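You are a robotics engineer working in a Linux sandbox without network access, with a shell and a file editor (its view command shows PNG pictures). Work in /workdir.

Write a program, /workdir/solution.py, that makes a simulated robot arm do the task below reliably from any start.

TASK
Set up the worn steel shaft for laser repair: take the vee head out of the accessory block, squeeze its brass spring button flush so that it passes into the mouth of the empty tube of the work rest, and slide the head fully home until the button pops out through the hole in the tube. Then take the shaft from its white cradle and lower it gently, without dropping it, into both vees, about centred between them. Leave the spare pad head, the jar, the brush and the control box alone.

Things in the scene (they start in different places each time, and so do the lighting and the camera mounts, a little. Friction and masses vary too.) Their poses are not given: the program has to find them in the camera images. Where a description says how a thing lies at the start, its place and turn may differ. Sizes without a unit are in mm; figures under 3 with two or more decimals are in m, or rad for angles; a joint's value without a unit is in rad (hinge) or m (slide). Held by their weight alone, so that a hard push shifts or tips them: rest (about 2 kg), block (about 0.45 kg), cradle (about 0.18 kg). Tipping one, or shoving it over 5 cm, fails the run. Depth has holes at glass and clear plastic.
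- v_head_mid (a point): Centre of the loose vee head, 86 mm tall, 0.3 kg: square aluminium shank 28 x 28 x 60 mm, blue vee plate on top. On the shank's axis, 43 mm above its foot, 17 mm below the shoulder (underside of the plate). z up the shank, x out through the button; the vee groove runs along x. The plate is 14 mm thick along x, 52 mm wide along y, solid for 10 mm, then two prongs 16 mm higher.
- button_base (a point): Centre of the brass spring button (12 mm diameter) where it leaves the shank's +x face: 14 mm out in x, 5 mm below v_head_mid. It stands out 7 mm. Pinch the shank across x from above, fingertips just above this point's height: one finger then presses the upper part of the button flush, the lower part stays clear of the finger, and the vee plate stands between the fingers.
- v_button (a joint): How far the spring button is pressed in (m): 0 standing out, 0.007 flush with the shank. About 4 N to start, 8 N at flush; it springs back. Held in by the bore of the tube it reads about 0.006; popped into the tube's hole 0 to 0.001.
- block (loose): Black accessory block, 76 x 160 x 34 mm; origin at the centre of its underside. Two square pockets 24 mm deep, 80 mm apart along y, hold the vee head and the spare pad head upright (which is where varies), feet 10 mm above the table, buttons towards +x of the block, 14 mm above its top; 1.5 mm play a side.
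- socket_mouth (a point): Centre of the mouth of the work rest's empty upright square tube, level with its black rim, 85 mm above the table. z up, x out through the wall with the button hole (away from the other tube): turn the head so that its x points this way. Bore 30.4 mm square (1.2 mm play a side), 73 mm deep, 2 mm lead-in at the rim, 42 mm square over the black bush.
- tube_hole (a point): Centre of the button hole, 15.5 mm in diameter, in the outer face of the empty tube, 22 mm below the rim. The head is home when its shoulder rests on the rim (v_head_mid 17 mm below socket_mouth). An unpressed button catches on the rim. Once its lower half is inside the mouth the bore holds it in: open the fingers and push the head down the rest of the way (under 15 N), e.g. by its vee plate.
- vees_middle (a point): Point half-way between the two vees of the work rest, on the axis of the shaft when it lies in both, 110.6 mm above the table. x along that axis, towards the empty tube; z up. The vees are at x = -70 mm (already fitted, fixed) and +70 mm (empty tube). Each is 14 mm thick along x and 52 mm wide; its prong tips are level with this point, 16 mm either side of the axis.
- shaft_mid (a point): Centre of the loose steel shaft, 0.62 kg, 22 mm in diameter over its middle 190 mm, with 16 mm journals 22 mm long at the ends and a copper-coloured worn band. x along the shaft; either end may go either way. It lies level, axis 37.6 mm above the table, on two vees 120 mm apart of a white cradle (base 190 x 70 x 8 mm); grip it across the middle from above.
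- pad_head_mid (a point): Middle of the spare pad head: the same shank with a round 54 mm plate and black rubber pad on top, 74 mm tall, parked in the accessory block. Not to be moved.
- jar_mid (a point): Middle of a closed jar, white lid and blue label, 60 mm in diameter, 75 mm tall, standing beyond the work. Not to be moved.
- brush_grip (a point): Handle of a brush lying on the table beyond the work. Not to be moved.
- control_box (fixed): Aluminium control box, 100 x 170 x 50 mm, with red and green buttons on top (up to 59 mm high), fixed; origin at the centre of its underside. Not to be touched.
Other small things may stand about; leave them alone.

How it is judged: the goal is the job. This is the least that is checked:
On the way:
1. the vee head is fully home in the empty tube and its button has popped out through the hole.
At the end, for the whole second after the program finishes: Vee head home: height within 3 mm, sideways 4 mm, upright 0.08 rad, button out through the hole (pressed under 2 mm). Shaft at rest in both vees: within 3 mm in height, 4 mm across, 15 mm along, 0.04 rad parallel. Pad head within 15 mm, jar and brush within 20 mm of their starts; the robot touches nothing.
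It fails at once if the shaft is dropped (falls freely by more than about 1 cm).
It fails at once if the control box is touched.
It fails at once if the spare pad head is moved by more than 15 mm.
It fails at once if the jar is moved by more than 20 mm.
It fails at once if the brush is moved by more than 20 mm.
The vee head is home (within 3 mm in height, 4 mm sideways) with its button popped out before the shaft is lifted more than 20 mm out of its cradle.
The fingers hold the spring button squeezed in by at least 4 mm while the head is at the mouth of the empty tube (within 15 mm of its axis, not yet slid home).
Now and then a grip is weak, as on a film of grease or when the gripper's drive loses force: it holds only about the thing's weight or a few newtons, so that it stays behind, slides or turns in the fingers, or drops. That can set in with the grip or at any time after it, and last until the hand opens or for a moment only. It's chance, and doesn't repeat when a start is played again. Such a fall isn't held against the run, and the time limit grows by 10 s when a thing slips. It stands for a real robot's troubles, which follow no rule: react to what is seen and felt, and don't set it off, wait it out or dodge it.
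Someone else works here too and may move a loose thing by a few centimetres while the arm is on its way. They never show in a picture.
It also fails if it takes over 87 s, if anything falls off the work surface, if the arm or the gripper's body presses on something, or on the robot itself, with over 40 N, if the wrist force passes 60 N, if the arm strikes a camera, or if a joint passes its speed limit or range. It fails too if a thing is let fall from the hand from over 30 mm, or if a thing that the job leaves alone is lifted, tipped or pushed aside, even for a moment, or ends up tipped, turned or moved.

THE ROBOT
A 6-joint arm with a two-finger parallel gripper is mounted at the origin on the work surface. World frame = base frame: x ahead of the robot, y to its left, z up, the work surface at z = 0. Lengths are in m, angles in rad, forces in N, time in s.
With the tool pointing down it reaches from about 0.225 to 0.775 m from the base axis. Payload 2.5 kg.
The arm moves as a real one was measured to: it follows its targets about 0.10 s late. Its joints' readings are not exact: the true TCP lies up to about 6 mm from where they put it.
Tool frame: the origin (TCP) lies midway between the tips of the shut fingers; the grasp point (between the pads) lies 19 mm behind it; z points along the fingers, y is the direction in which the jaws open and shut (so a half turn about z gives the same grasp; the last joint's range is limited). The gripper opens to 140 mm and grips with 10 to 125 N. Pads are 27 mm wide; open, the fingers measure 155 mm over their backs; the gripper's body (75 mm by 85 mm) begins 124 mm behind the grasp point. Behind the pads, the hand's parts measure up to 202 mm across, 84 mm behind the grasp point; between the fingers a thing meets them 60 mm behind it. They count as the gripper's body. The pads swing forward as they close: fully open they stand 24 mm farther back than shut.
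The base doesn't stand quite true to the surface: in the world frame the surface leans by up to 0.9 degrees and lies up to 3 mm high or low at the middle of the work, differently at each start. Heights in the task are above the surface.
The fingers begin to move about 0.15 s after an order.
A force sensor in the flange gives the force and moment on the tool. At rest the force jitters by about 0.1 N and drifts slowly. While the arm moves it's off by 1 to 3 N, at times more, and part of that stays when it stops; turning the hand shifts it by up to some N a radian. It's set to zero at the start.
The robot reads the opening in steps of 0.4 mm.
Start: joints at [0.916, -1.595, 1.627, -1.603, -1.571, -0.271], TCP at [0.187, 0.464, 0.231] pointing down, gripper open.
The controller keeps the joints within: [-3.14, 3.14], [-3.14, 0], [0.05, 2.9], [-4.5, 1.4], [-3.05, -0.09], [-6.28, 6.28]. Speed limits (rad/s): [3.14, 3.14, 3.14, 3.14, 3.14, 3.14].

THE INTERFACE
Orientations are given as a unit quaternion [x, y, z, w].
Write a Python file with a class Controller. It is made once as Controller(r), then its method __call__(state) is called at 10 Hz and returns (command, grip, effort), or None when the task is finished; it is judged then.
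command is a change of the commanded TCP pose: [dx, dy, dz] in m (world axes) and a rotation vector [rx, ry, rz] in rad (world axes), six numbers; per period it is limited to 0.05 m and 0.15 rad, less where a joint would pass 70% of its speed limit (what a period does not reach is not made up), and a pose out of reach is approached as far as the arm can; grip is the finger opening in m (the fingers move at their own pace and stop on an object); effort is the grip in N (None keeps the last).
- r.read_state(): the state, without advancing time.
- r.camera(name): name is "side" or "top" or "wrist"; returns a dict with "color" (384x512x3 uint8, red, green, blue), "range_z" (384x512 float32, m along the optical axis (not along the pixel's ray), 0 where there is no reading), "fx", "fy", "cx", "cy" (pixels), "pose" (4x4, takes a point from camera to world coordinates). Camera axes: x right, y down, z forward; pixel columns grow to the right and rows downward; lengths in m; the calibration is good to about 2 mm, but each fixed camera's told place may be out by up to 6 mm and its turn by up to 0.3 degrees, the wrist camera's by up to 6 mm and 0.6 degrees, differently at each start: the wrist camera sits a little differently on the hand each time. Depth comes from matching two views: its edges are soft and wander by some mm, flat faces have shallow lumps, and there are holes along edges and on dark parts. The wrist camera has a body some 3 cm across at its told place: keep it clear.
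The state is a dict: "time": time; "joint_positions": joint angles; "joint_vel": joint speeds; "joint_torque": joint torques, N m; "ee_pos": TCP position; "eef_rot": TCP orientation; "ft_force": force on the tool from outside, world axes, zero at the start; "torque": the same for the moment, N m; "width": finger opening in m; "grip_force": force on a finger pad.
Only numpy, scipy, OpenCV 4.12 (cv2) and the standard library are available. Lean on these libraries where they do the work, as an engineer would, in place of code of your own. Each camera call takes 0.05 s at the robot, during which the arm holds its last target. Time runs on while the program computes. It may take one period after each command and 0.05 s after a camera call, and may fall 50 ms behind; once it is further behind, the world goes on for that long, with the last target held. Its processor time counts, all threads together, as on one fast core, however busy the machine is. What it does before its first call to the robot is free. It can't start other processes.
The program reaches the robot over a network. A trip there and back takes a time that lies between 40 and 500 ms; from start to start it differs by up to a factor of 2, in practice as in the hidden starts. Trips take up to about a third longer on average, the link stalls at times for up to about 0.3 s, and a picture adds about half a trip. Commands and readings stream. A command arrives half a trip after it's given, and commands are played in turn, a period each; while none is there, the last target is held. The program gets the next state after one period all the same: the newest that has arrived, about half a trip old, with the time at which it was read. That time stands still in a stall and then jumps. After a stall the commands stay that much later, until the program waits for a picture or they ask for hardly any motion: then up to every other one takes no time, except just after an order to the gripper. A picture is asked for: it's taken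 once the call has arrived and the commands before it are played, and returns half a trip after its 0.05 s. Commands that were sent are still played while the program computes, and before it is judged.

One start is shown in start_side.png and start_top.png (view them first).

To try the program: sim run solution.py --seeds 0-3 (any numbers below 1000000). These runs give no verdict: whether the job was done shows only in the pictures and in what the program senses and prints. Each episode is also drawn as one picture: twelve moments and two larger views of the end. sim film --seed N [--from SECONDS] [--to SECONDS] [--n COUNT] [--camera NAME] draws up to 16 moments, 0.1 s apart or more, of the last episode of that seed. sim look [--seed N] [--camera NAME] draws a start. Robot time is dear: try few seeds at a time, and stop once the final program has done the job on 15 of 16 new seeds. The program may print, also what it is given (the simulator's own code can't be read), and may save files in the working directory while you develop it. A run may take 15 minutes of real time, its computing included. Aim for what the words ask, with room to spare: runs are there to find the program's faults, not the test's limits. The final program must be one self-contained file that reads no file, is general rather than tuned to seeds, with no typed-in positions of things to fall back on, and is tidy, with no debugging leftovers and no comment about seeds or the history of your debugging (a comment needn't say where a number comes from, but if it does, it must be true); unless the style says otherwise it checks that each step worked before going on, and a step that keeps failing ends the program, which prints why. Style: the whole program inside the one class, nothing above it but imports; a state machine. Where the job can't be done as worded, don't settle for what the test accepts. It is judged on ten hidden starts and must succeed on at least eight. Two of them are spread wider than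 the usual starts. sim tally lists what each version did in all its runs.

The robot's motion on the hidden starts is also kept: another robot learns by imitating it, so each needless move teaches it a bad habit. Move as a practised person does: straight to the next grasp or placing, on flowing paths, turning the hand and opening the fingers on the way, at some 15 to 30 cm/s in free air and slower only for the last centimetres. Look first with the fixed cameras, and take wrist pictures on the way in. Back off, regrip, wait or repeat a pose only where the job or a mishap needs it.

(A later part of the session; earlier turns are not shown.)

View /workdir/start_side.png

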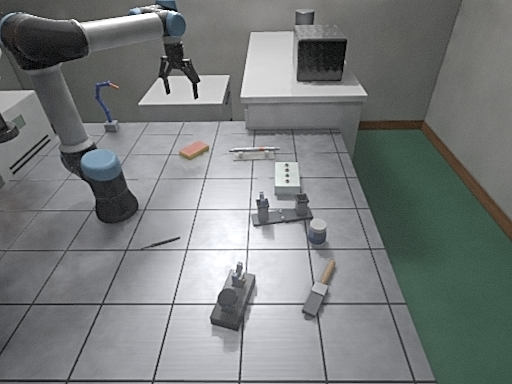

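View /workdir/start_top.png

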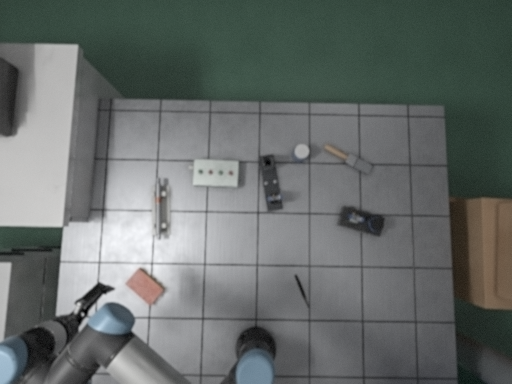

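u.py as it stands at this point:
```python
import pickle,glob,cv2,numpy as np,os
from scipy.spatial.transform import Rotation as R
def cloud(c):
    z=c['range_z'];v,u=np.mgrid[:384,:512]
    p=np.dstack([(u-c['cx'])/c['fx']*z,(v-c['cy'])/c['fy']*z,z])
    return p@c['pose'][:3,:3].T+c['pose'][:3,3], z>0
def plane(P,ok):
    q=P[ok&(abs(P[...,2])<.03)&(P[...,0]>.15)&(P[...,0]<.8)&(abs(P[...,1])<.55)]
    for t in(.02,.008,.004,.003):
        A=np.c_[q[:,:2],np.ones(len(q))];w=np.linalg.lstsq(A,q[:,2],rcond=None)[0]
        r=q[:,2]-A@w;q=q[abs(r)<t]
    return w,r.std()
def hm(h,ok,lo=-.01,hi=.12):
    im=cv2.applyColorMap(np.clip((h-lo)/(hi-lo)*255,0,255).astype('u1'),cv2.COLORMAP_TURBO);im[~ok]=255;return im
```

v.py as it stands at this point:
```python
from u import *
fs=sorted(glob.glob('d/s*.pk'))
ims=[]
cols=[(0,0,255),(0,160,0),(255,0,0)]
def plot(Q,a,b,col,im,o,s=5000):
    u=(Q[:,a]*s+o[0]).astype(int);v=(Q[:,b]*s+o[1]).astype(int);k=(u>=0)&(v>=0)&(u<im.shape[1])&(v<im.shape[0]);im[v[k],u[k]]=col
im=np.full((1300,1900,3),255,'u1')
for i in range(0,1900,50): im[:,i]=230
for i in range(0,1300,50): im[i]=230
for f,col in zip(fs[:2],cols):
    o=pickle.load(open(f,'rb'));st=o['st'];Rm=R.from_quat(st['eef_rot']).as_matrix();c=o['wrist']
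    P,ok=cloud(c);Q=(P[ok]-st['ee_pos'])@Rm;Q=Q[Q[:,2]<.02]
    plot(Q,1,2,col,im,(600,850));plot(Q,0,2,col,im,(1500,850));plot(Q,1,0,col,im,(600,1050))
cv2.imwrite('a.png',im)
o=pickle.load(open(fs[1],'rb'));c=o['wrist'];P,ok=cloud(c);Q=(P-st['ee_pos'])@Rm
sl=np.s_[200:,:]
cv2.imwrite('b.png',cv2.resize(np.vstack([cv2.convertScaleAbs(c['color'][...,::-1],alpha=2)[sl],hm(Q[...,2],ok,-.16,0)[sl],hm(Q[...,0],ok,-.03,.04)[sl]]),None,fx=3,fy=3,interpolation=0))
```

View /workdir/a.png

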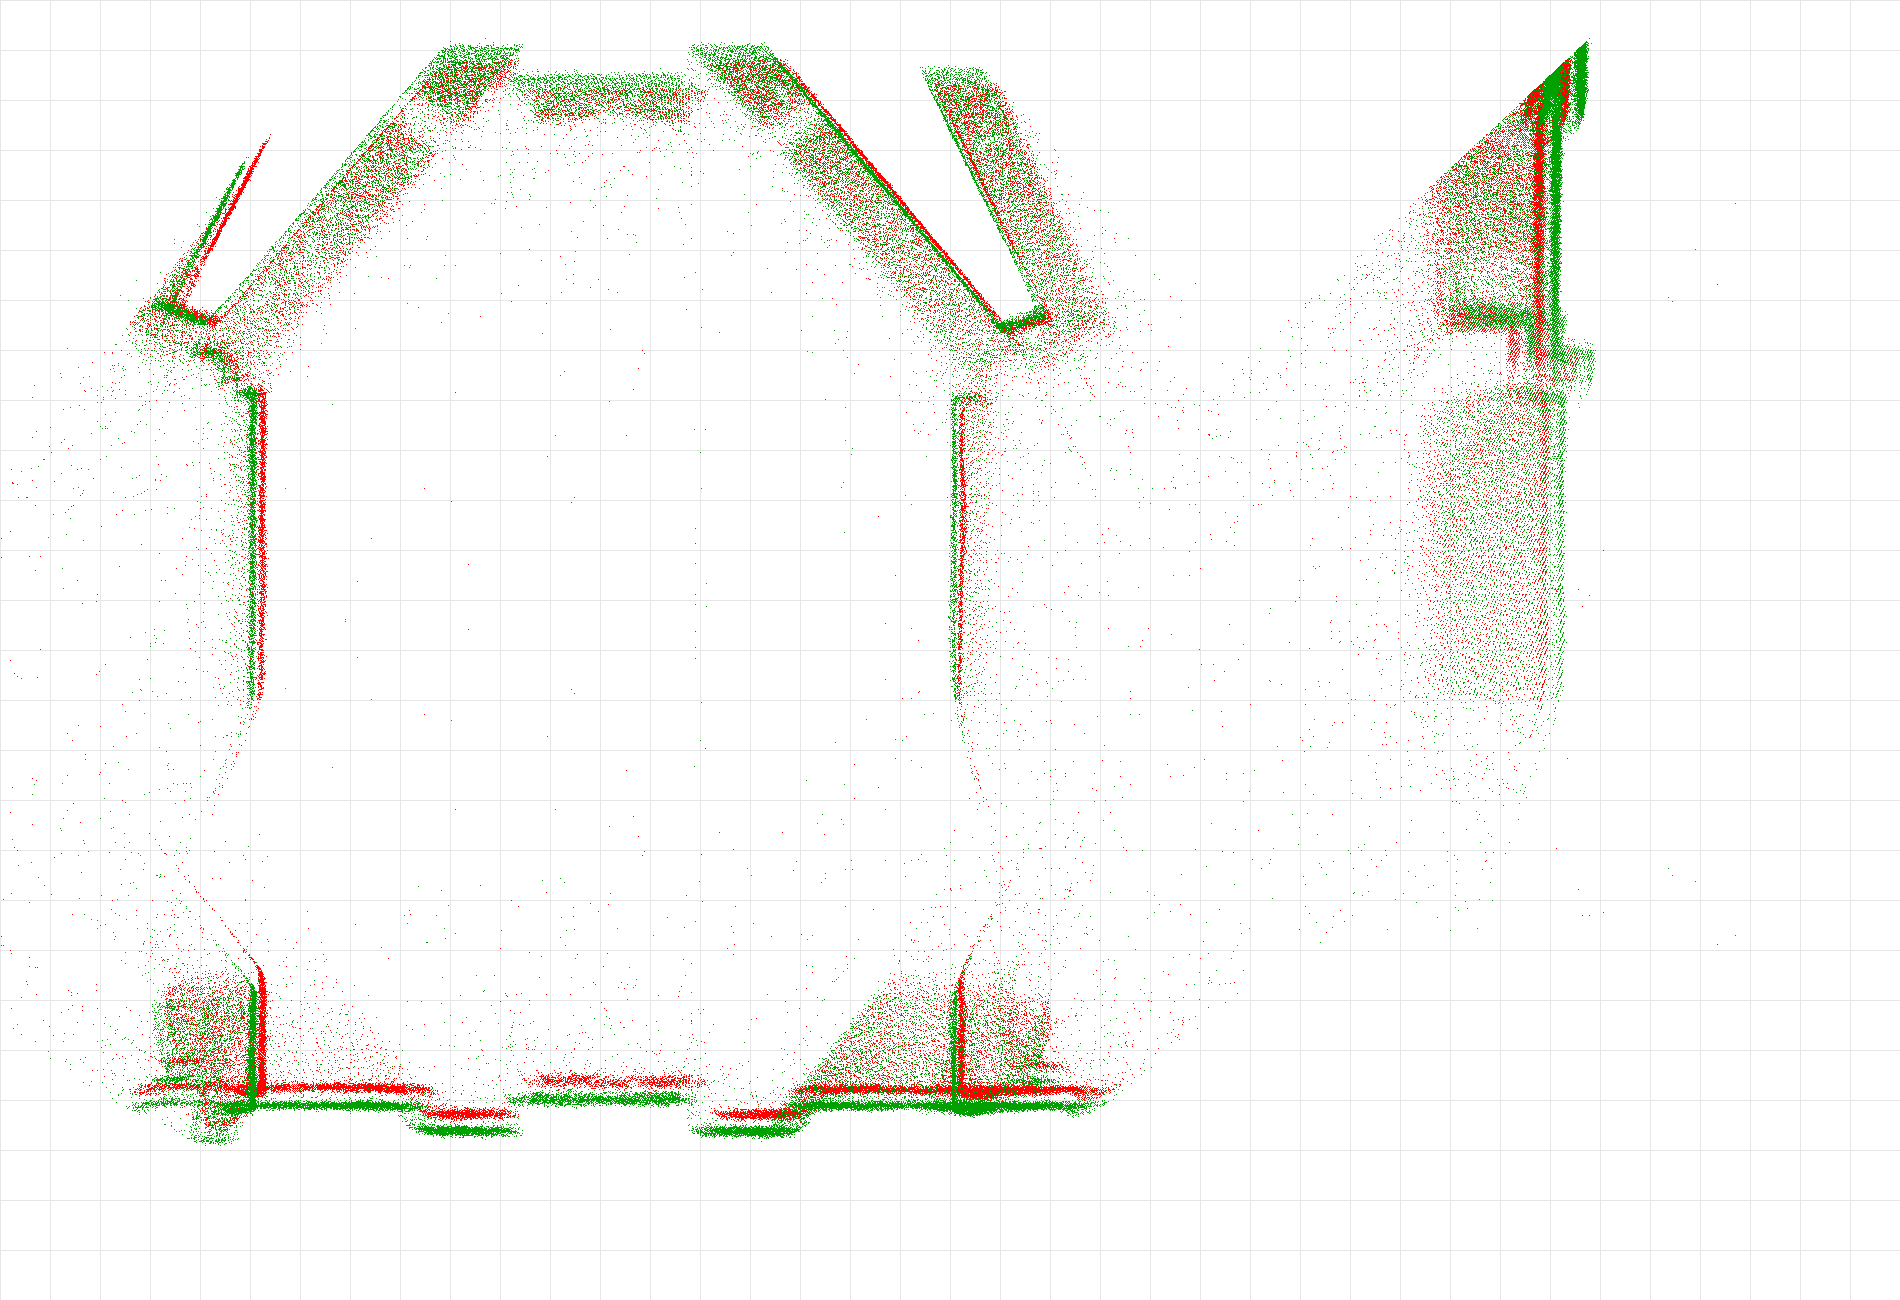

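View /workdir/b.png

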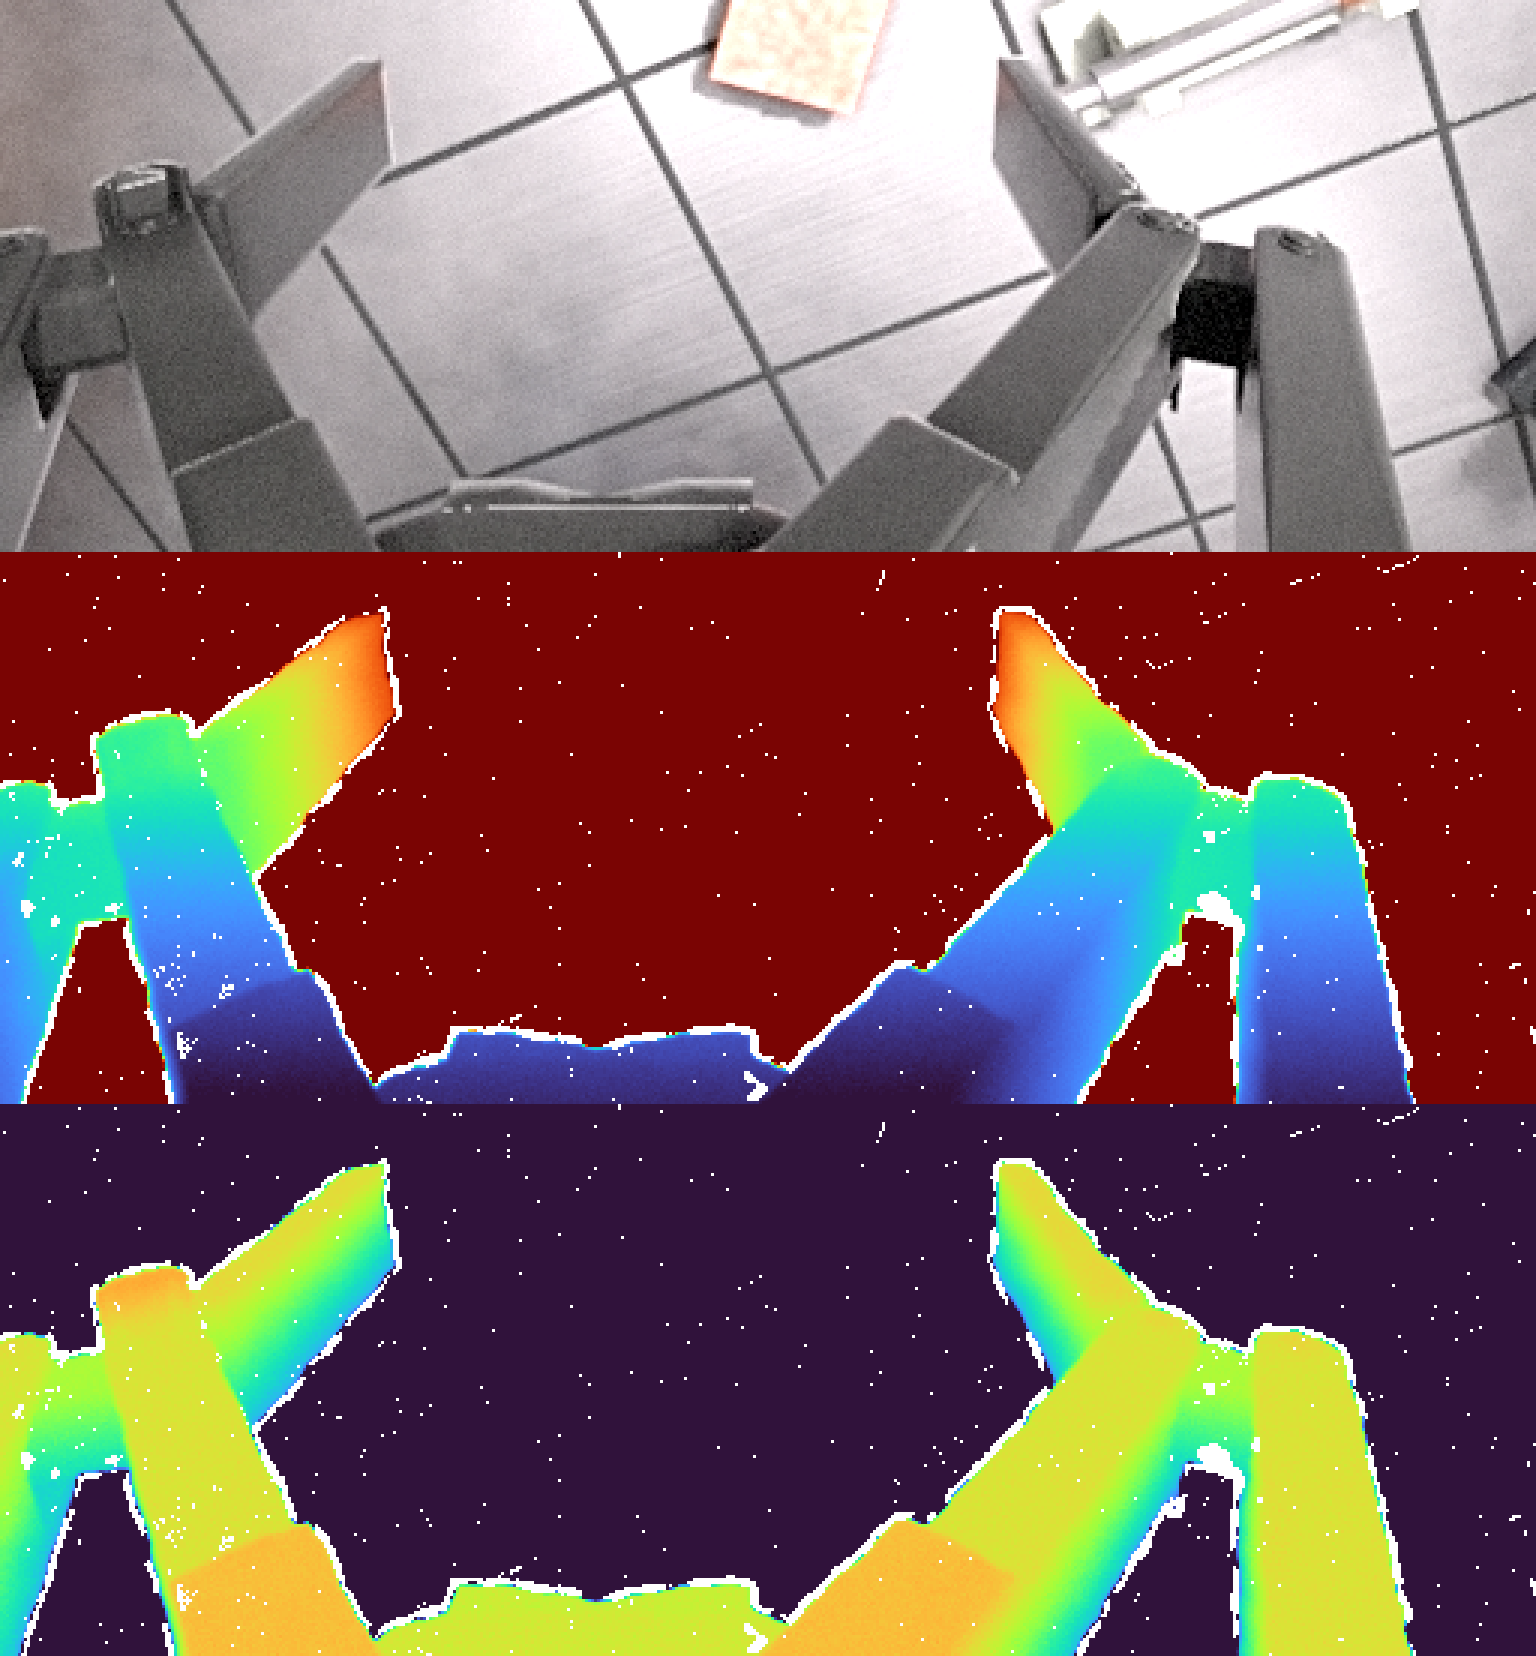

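```bash
cd /workdir; cat > v.py <<'E'
from u import *
from scipy.spatial import cKDTree
np.set_printoptions(suppress=True,precision=2,linewidth=170)
fs=sorted(glob.glob('d/s*.pk'))
# pixel polygons of flat faces (b.png coords/3, +200 rows)
def px(L): return np.array([(x/3,y/3+200) for x,y in L],np.int32)
C=[]
for f in fs:
    o=pickle.load(open(f,'rb'));st=o['st'];Rm=R.from_quat(st['eef_rot']).as_matrix();c=o['wrist']
    P,ok=cloud(c);Q=(P-st['ee_pos'])@Rm;ok&=Q[...,2]<-.01
    ok=cv2.erode(cv2.morphologyEx(ok.astype('u1'),cv2.MORPH_CLOSE,np.ones((2,2))),np.ones((7,7)))>0
    ok&=c['range_z']>0
    C.append(Q[ok])
def normals(Q):
    t=cKDTree(Q);_,i=t.query(Q,60);D=Q[i]-Q[i].mean(1,keepdims=True);w,V=np.linalg.eigh(np.einsum('nki,nkj->nij',D,D));return t,V[:,:,0],Q[i].mean(1),w[:,0]/w[:,1]
t,N,M,fl=normals(C[0]);A=[]
for Q in C:
    Rr=np.eye(3);tt=np.zeros(3)
    for it in range(30):
        X=Q@Rr.T+tt;d,i=t.query(X);r=((X-M[i])*N[i]).sum(1);k=(d<(.008 if it<10 else .002))&(fl[i]<.15)
        J=np.c_[np.cross(X-[0,0,-.024],N[i]),N[i]][k];s=np.linalg.lstsq(J,-r[k],rcond=None)[0]
        dR=R.from_rotvec(s[:3]).as_matrix();Rr=dR@Rr;tt=dR@(tt-[0,0,-.024])+[0,0,-.024]+s[3:]
    cam=np.array([.0839,.0181,-.2237])
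    print(np.degrees(R.from_matrix(Rr).as_rotvec()),(Rr@cam+tt-cam)*1e3,r[k].std()*1e3, 'pads',[np.median(X[(abs(X[:,1]-y)<.005)&(X[:,2]>-.08)&(X[:,0]<.003),1])*1e3 for y in(-.07,.07)])
    A.append(Q@Rr.T+tt)
X=np.vstack(A);np.save('d/grip.npy',X)
rng=np.random.default_rng(0);Y=X.copy()
for _ in range(12):
    S=Y[rng.choice(len(Y),6000)];t,N,M,fl=normals(S);best=max(range(0,6000,10),key=lambda i:(abs((S-M[i])@N[i])<.0006).sum());n,m=N[best],M[best]
    for _ in range(5):
        k=abs((Y-m)@n)<.0007;m=Y[k].mean(0);n=np.linalg.eigh(np.cov(Y[k].T))[1][:,0]
    print(k.sum()//8,n*100,round(n@m*1e3,2),np.percentile(Y[k],[3,97],axis=0).T.ravel()*1e3);Y=Y[abs((Y-m)@n)>.0013]
E
python3 v.py
```

```text
[-0.03 -0.06 -0.  ] [ 0.08 -0.08  0.09] 0.2870822823287054 pads [np.float64(-67.54482494518864), np.float64(72.41325001485805)]
[-0.07 -0.29 -0.16] [-2.79  1.39  1.25] 0.45949193353874956 pads [np.float64(-67.73352964397844), np.float64(72.58842313629214)]
[ 0.29 -0.21  0.21] [-3.68  2.9  -5.96] 0.45754438004973425 pads [np.float64(-67.7078583388649), np.float64(72.62040679585536)]
[ 0.63 -0.08 -0.4 ] [ 1.84  2.21 -2.39] 0.47084195221065533 pads [np.float64(-67.83792054812754), np.float64(72.74570133870701)]
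[ 0.07 -0.03  0.02] [-0.63  6.14 -0.85] 0.44200873848401917 pads [np.float64(-67.65379771502833), np.float64(72.43729480838617)]
[ 0.53 -0.63 -0.39] [-6.18  1.17 -3.34] 0.40892689305018093 pads [np.float64(-67.53696044762596), np.float64(72.33489688024244)]
[ 0.42 -0.11  0.26] [-2.69  4.91 -0.08] 0.4490444692555525 pads [np.float64(-67.6717019740609), np.float64(72.6275324905665)]
[0.2  0.07 0.03] [-2.93  0.53  2.47] 0.4019588353170302 pads [np.float64(-67.6820317156957), np.float64(72.56170851387385)]
6976 [100.    -0.41  -0.03] 7.78 [   7.03    8.62  -78.82   93.4  -156.36  -80.11]
2155 [ -0.77 -76.73  64.12] -129.35 [ -11.85   13.08   35.45   81.67 -158.92 -103.96]
2055 [99.8  -0.34  6.25] 3.34 [   9.03   13.87  -67.8    39.46 -163.96  -89.5 ]
1508 [  -0.17 -100.     -0.47] 67.95 [ -13.91    5.32  -68.25  -66.99 -139.96  -35.3 ]
986 [-0.86 88.94 45.7 ] -124.19 [ -13.71    5.38  -84.8   -64.56 -146.21 -107.02]
722 [ -0.02 100.     0.25] 72.37 [ -10.28    6.29   71.99   73.12 -140.68  -41.31]
553 [99.73 -0.61  7.25] -4.89 [   1.84    6.44  -83.03   90.13 -155.38  -99.64]
297 [94.61 -2.09 32.33] -39.3 [  -7.5    16.74  -85.03   88.69 -171.06 -104.6 ]
143 [  1.46 -89.87  43.83] -127.21 [  -7.95    6.57   65.22   90.24 -156.59 -105.38]
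141 [ 47.8    1.97 -87.82] 90.99 [ -10.59   14.25  -86.28   87.75 -110.93  -97.32]
102 [-27.07   0.56  96.27] -100.36 [ -10.1     5.66  -82.93   88.04 -106.91 -103.15]
86 [100.     0.91  -0.19] 10.4 [   9.35   11.35  -75.62   77.97 -162.84  -50.86]
```

```bash
cd /workdir; cat > v.py <<'E'
from u import *
o=pickle.load(open(sorted(glob.glob('d/s*.pk'))[1],'rb'))
P,ok=cloud(o['top']);w,_=plane(P,ok);h=P[...,2]-P[...,:2]@w[:2]-w[2]
for lo in(.062,.04):
  n,l=cv2.connectedComponents((ok&(h>lo)&(h<.125)&(P[...,0]>.2)&(abs(P[...,1])<.6)).astype('u1'))
  for i in range(1,n):
    q=P[l==i]
    if len(q)>20: v=np.linalg.eigh(np.cov(q[:,:2].T))[1][:,1];print(lo,len(q),q[:,:2].mean(0).round(4),h[l==i].max().round(3),np.arctan(v[1]/v[0]).round(3))
E
python3 v.py
```

```text
0.062 138 [ 0.7532 -0.146 ] 0.081 1.502
0.062 25 [0.6675 0.0988] 0.078 -0.808
0.062 87 [0.5386 0.0221] 0.112 -1.167
0.062 141 [ 0.5326 -0.2078] 0.086 -1.033
0.062 83 [ 0.5276 -0.2879] 0.097 1.508
0.04 152 [ 0.7552 -0.1466] 0.081 -0.09
0.04 1067 [0.6547 0.305 ] 0.061 1.334
0.04 73 [0.6607 0.0913] 0.078 0.75
0.04 116 [0.5374 0.0209] 0.112 -1.401
0.04 177 [ 0.5318 -0.2089] 0.086 -1.259
0.04 130 [ 0.529  -0.2888] 0.097 1.545
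0.04 218 [0.4095 0.3121] 0.054 0.018
```

```bash
cd /workdir; cat > ex.py <<'E'
import numpy as np, pickle
from scipy.spatial.transform import Rotation as R
class Controller:
    def __init__(s,r):
        s.r=r;s.g=None;s.log=[];s.pics=[];s.grip=.14;s.eff=30
    def __call__(s,st):
        s.st=st
        if s.g is None: s.p=st['ee_pos'].copy();s.R=R.from_quat(st['eef_rot']);s.g=s.run()
        try: c=next(s.g)
        except StopIteration:
            pickle.dump((s.log,s.pics),open('d/ex1.pk','wb'));return None
        s.log.append((st,s.p.copy(),s.grip))
        return c,s.grip,s.eff
    def go(s,p,psi,v=.25):
        p0=s.p.copy();R0=s.R;R1=R.from_euler('xz',[np.pi,psi]);w=(R1*R0.inv()).as_rotvec();p=np.array(p)
        n=int(max(np.linalg.norm(p-p0)/v*15,np.linalg.norm(w)/.08,3));a=0
        for i in range(1,n+1):
            u=i/n;b=u*u*(3-2*u);s.p=p0+(p-p0)*b;yield np.r_[(p-p0)*(b-a),w*(b-a)];a=b
        s.R=R1
    def wait(s,n):
        for _ in range(n): yield np.zeros(6)
    def pic(s,name,w=3):
        yield from s.wait(w)
        c=s.r.camera('wrist');s.pics.append((name,c,s.r.read_state()))
    def run(s):
        yield from s.pic('start',0)
        s.grip=.07
        yield from s.go([.41,.312,.11],0);yield from s.pic('shaft0',0);yield from s.pic('shaft')
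        yield from s.go([.41,.312,.2],0)
        yield from s.go([.657,.091,.17],.53+1.57);yield from s.pic('tube0',0);yield from s.pic('tube')
        yield from s.go([.657,.091,.13],.53+1.57);yield from s.pic('tube_low')
        yield from s.go([.657,.091,.13],.53);yield from s.pic('tube_b')
        yield from s.go([.657,.091,.13],.53-1.57);yield from s.pic('tube_c')
        yield from s.go([.598,.056,.17],.53);yield from s.pic('rest')
        yield from s.go([.529,-.287,.16],1.53);yield from s.pic('head0',0);yield from s.pic('head')
        yield from s.go([.529,-.287,.12],1.53);yield from s.pic('head_low')
        s.grip=.028
        yield from s.go([.42,-.15,.15],1.53)
        yield from s.go([.40,-.12,.015],1.53);yield from s.pic('table')
        f0=s.st['ft_force'][2]
        for _ in range(100):
            if s.st['ft_force'][2]-f0>6:break
            s.p=s.p-[0,0,.0003];yield np.array([0,0,-.0003,0,0,0])
        yield from s.pic('touch',6)
        yield from s.go([.40,-.12,.05],1.53)
E
sim run ex.py --seeds 1-1; cat > v.py <<'E'
from u import *
np.set_printoptions(suppress=True,precision=2,linewidth=170)
log,pics=pickle.load(open('d/ex1.pk','rb'))
for st,p,g in log[-50:]+log[:25]: print(round(st['time'],2),p*1e3,(st['ee_pos']-p)*1e3,st['ft_force'],st['width'])
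I=[]
for n,c,st in pics:
    P,ok=cloud(c);w,s=plane(P,ok);print(n,w*1e3,s,st['time'],st['ee_pos']*1e3,c['pose'][:3,3]*1e3)
    if n in('shaft','tube','tube_b','rest','head','head_low'): I.append(np.hstack([c['color'][...,::-1],hm(P[...,2]-P[...,:2]@w[:2]-w[2],ok)]))
cv2.imwrite('a.png',np.vstack([np.hstack(I[i:i+2]) for i in(0,2,4)]))
E
python3 v.py
```

View /workdir/a.png

```text
seed 1: ran (29.25 s)
  peaks (forces smoothed over 0.04 s; joint_speed as a share of its limit): {'wrist_N': 32.98, 'joint_speed': 0.46}
seed 1 drawn, picture: /workdir/pics/film_9_1.png
1 run
22.57 [ 400.  -120.     9.6] [-0.01 -0.    0.99] [1.38 2.   0.79] 0.027972
22.68 [ 400.  -120.     9.3] [-0.   -0.    0.99] [1.5  1.74 0.9 ] 0.027972
22.77 [ 400. -120.    9.] [-0.   -0.01  0.99] [1.76 1.82 0.72] 0.027972
22.88 [ 400.  -120.     8.7] [ 0.   -0.    0.97] [1.58 1.96 0.76] 0.027972
22.95 [ 400.  -120.     8.4] [-0.    0.01  1.06] [1.73 2.03 1.  ] 0.027972
23.08 [ 400.  -120.     8.1] [ 0.01 -0.02  0.98] [1.53 2.2  0.73] 0.027972
23.17 [ 400.  -120.     7.8] [-0.01 -0.    1.01] [1.58 1.75 0.82] 0.027972
23.27 [ 400.  -120.     7.5] [ 0.   -0.01  0.99] [1.43 1.83 0.79] 0.027972
23.38 [ 400.  -120.     7.2] [-0.   -0.01  1.  ] [1.45 1.58 0.85] 0.027972
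23.48 [ 400.  -120.     6.9] [-0.01  0.01  0.97] [1.5  1.76 0.86] 0.027972
23.57 [ 400.  -120.     6.6] [ 0.   -0.    1.02] [1.64 1.87 0.74] 0.027972
23.68 [ 400.  -120.     6.3] [-0. -0.  1.] [1.52 2.01 0.47] 0.027972
23.77 [ 400. -120.    6.] [-0.   -0.    1.02] [1.62 1.81 0.7 ] 0.027972
23.88 [ 400.  -120.     5.7] [ 0.   -0.    1.02] [1.69 1.82 0.71] 0.027972
23.97 [ 400.  -120.     5.4] [-0.01  0.    1.03] [1.86 2.07 0.67] 0.027972
24.07 [ 400.  -120.     5.1] [-0.01 -0.    1.02] [1.41 1.66 0.42] 0.027972
24.18 [ 400.  -120.     4.8] [-0.01 -0.01  1.02] [1.44 1.67 0.93] 0.027972
24.27 [ 400.  -120.     4.5] [-0.01 -0.01  1.04] [1.34 1.63 0.66] 0.027972
24.38 [ 400.  -120.     4.2] [-0.01 -0.    1.02] [1.47 1.78 0.6 ] 0.027972
24.47 [ 400.  -120.     3.9] [-0.    0.01  1.04] [1.27 1.7  0.59] 0.027972
24.57 [ 400.  -120.     3.6] [-0.    0.    1.02] [1.38 1.62 0.41] 0.027972
24.68 [ 400.  -120.     3.3] [-0.01  0.    1.02] [1.57 1.85 0.32] 0.027972
24.77 [ 400. -120.    3.] [-0.   -0.01  1.02] [1.8  1.79 0.56] 0.027972
24.88 [ 400.  -120.     2.7] [-0.01  0.    0.99] [1.55 1.55 0.65] 0.027972
24.98 [ 400.  -120.     2.4] [-0.02  0.    1.01] [1.55 1.64 0.22] 0.027972
25.08 [ 400.  -120.     2.1] [-0.01 -0.    0.99] [1.97 1.9  0.65] 0.027972
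25.18 [ 400.  -120.     1.8] [-0.01 -0.01  0.99] [1.67 1.83 0.6 ] 0.027972
25.27 [ 400.  -120.     1.5] [-0.   -0.    1.04] [1.74 1.67 0.82] 0.027972
25.38 [ 400.  -120.     1.2] [-0.    0.    0.99] [1.57 1.82 0.56] 0.027972
25.48 [ 400.  -120.     0.9] [-0.    0.01  0.99] [1.56 1.65 0.45] 0.027972
25.57 [ 400.  -120.     0.6] [-0.   -0.01  1.02] [1.52 1.8  0.56] 0.027972
25.68 [ 400.  -120.     0.3] [ 0.   -0.    1.02] [1.7  1.72 0.34] 0.027972
25.77 [ 400. -120.   -0.] [-0.01  0.01  1.03] [1.69 1.99 0.64] 0.027972
25.87 [ 400.  -120.    -0.3] [-0.   -0.01  1.05] [1.54 2.11 0.39] 0.027972
25.96 [ 400.  -120.    -0.6] [-0.01  0.    1.06] [1.7  1.83 0.45] 0.027972
26.06 [ 400.  -120.    -0.9] [-0.01 -0.    1.06] [2.19 1.54 0.39] 0.027972
26.16 [ 400.  -120.    -1.2] [-0.01  0.    1.06] [1.54 1.47 0.32] 0.027972
26.27 [ 400.  -120.    -1.5] [ 0.   -0.    1.04] [1.71 1.6  0.4 ] 0.027972
26.38 [ 400.  -120.    -1.8] [-0.01  0.    1.02] [1.64 1.73 0.24] 0.027972
26.48 [ 400.  -120.    -2.1] [-0.01 -0.    1.01] [1.59 1.85 0.34] 0.027972
26.57 [ 400.  -120.    -2.4] [-0.   -0.    1.02] [0.87 1.95 3.44] 0.027972
26.67 [ 400.  -120.    -2.4] [ 0.07 -0.04  0.94] [-1.92  4.01 12.5 ] 0.027972
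26.77 [ 400.  -120.    -2.4] [ 0.15 -0.08  0.89] [-4.96  6.11 21.5 ] 0.027972
26.8 [ 400.  -120.    -2.4] [ 0.17 -0.1   0.87] [-6.11  6.71 24.55] 0.027972
26.98 [ 400.  -120.    -2.4] [ 0.24 -0.11  0.84] [-8.42  8.63 31.29] 0.027972
27.07 [ 400.  -120.    -2.4] [ 0.23 -0.12  0.83] [-8.3   8.79 30.99] 0.027972
27.18 [ 400.  -120.    -2.4] [ 0.24 -0.11  0.84] [-8.33  8.54 31.09] 0.027972
27.25 [ 400.   -120.     11.19] [  0.23  -0.12 -12.75] [-8.48  8.59 31.14] 0.027972
27.62 [ 400.   -120.     36.41] [  0.24  -0.13 -37.97] [-8.23  8.55 31.03] 0.027972
27.7 [ 400. -120.   50.] [ -0.1    0.09 -50.5 ] [ 1.6   1.56 -1.71] 0.027972
0.0 [189.45 462.12 229.99] [-2.22  1.51  1.21] [0. 0. 0.] 0.13986
0.28 [195.75 457.83 226.56] [-8.53  5.8   4.65] [-0.1  -0.08 -0.25] 0.13986
0.36 [205.59 451.14 221.21] [-18.3   12.47   9.98] [-0.1   0.19  0.12] 0.13986
0.46 [218.42 442.4  214.23] [-29.84  20.35  16.27] [-1.12  0.55  0.33] 0.13986
0.57 [233.7  432.   205.91] [-40.11  27.37  21.86] [-0.41  1.38  1.02] 0.11755800000000001
0.65 [250.89 420.3  196.56] [-50.48  34.47  27.51] [-0.92  0.8  -0.62] 0.096768
0.76 [269.43 407.68 186.47] [-56.81  38.83  30.97] [-1.43  0.85 -1.08] 0.071064
0.87 [288.8  394.5  175.94] [-60.78  41.61  33.16] [-1.98  0.22 -0.34] 0.06993
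0.96 [308.43 381.14 165.26] [-65.41  44.81  35.69] [-1.11 -0.49 -0.56] 0.06993
1.07 [327.79 367.96 154.73] [-63.79  43.76  34.81] [-3.52  0.17  0.76] 0.06993
1.16 [346.34 355.33 144.64] [-66.49  45.63  36.3 ] [-4.05 -1.43 -1.06] 0.06993
1.27 [363.52 343.64 135.29] [-60.95  41.85  33.24] [-3.16  0.05  0.95] 0.06993
1.35 [378.8  333.23 126.97] [-61.65  42.32  33.64] [-4.05 -0.87  0.57] 0.06993
1.47 [391.64 324.5  119.99] [-52.48  36.01  28.62] [-3.83 -0.03 -0.9 ] 0.06993
1.57 [401.48 317.8  114.64] [-44.67  30.65  24.36] [-5.11 -0.31 -0.63] 0.06993
1.68 [407.78 313.51 111.21] [-33.75  23.17  18.44] [-6.37 -0.12  0.07] 0.06993
1.77 [410. 312. 110.] [-23.52  16.1   12.79] [-6.25 -0.18 -0.07] 0.06993
1.86 [410. 312. 110.] [-13.39   9.13   7.23] [-5.88 -0.05  1.69] 0.06993
2.22 [410. 312. 110.] [-0.03 -0.02 -0.02] [-6.77 -0.3  -0.24] 0.06993
2.33 [410. 312. 110.] [-0.   -0.01 -0.  ] [-6.82 -0.08 -0.08] 0.06993
2.42 [410.   312.   119.36] [-0.01 -0.   -9.37] [-6.57 -0.04 -0.32] 0.06993
2.77 [410.   312.   141.68] [ -0.01   0.01 -31.68] [-6.87 -0.03 -0.16] 0.06993
2.88 [410.   312.   168.32] [ -0.16  -0.06 -57.95] [-6.71  0.28 -1.57] 0.06993
2.98 [410.   312.   190.64] [ -0.31  -0.14 -73.44] [-7.15 -0.15 -2.89] 0.06993
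3.08 [410. 312. 200.] [ -0.13  -0.06 -64.78] [-6.62 -0.65 -2.04] 0.06993
start [-25.26  -8.07   9.55] 0.0009627058177193304 0.1667 [187.22 463.63 231.2 ] [235.41 534.66 454.93]
shaft0 [-25.41   2.56   8.17] 0.0008095074166975245 2.1333 [409.7  312.1  110.05] [491.55 296.86 335.08]
shaft [-25.35   2.54   8.16] 0.0008112996222589996 2.675 [410.   312.   109.99] [493.9  293.91 333.73]
tube0 [-22.57  -1.84  10.39] 0.0008628119041419007 6.0333 [656.86  91.07 169.96] [629.95 173.94 393.8 ]
tube [-22.44  -1.81  10.32] 0.0008625390579044995 6.55 [656.99  91.02 170.  ] [630.25 172.56 393.72]
tube_low [-22.43  -1.82  10.34] 0.0008167837595975828 7.425 [657.  91. 130.] [630.26 172.56 353.71]
tube_b [-26.12   4.59  12.07] 0.000856904292232732 9.9 [656.99  91.   130.  ] [738.53 117.81 353.72]
tube_c [-19.21   7.86   7.36] 0.0008191928879671824 12.3333 [656.99  91.   130.  ] [683.87   9.48 353.72]
rest [-25.6    5.09  11.2 ] 0.0008835221083711035 14.7667 [598.    56.   169.99] [679.54  82.8  393.73]
head0 [-20.65   3.86   9.48] 0.0008329635584254392 17.1333 [ 529.02 -286.73  159.95] [ 551.73 -201.49  383.74]
head [-20.58   3.77   9.43] 0.0008343557328989976 17.6583 [ 529.   -286.99  160.  ] [ 550.49 -203.9   383.72]
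head_low [-20.58   3.82   9.48] 0.0007979090462931931 18.525 [ 528.99 -287.    120.  ] [ 550.5  -203.91  343.71]
table [-22.08   3.5    8.87] 0.0007249788178058746 20.875 [ 399.98 -120.     14.99] [421.49 -36.9  238.72]
touch [-22.08   3.57   8.85] 0.0007114909840230095 27.5167 [ 400.23 -120.11   -1.57] [421.53 -36.84 222.12]
```

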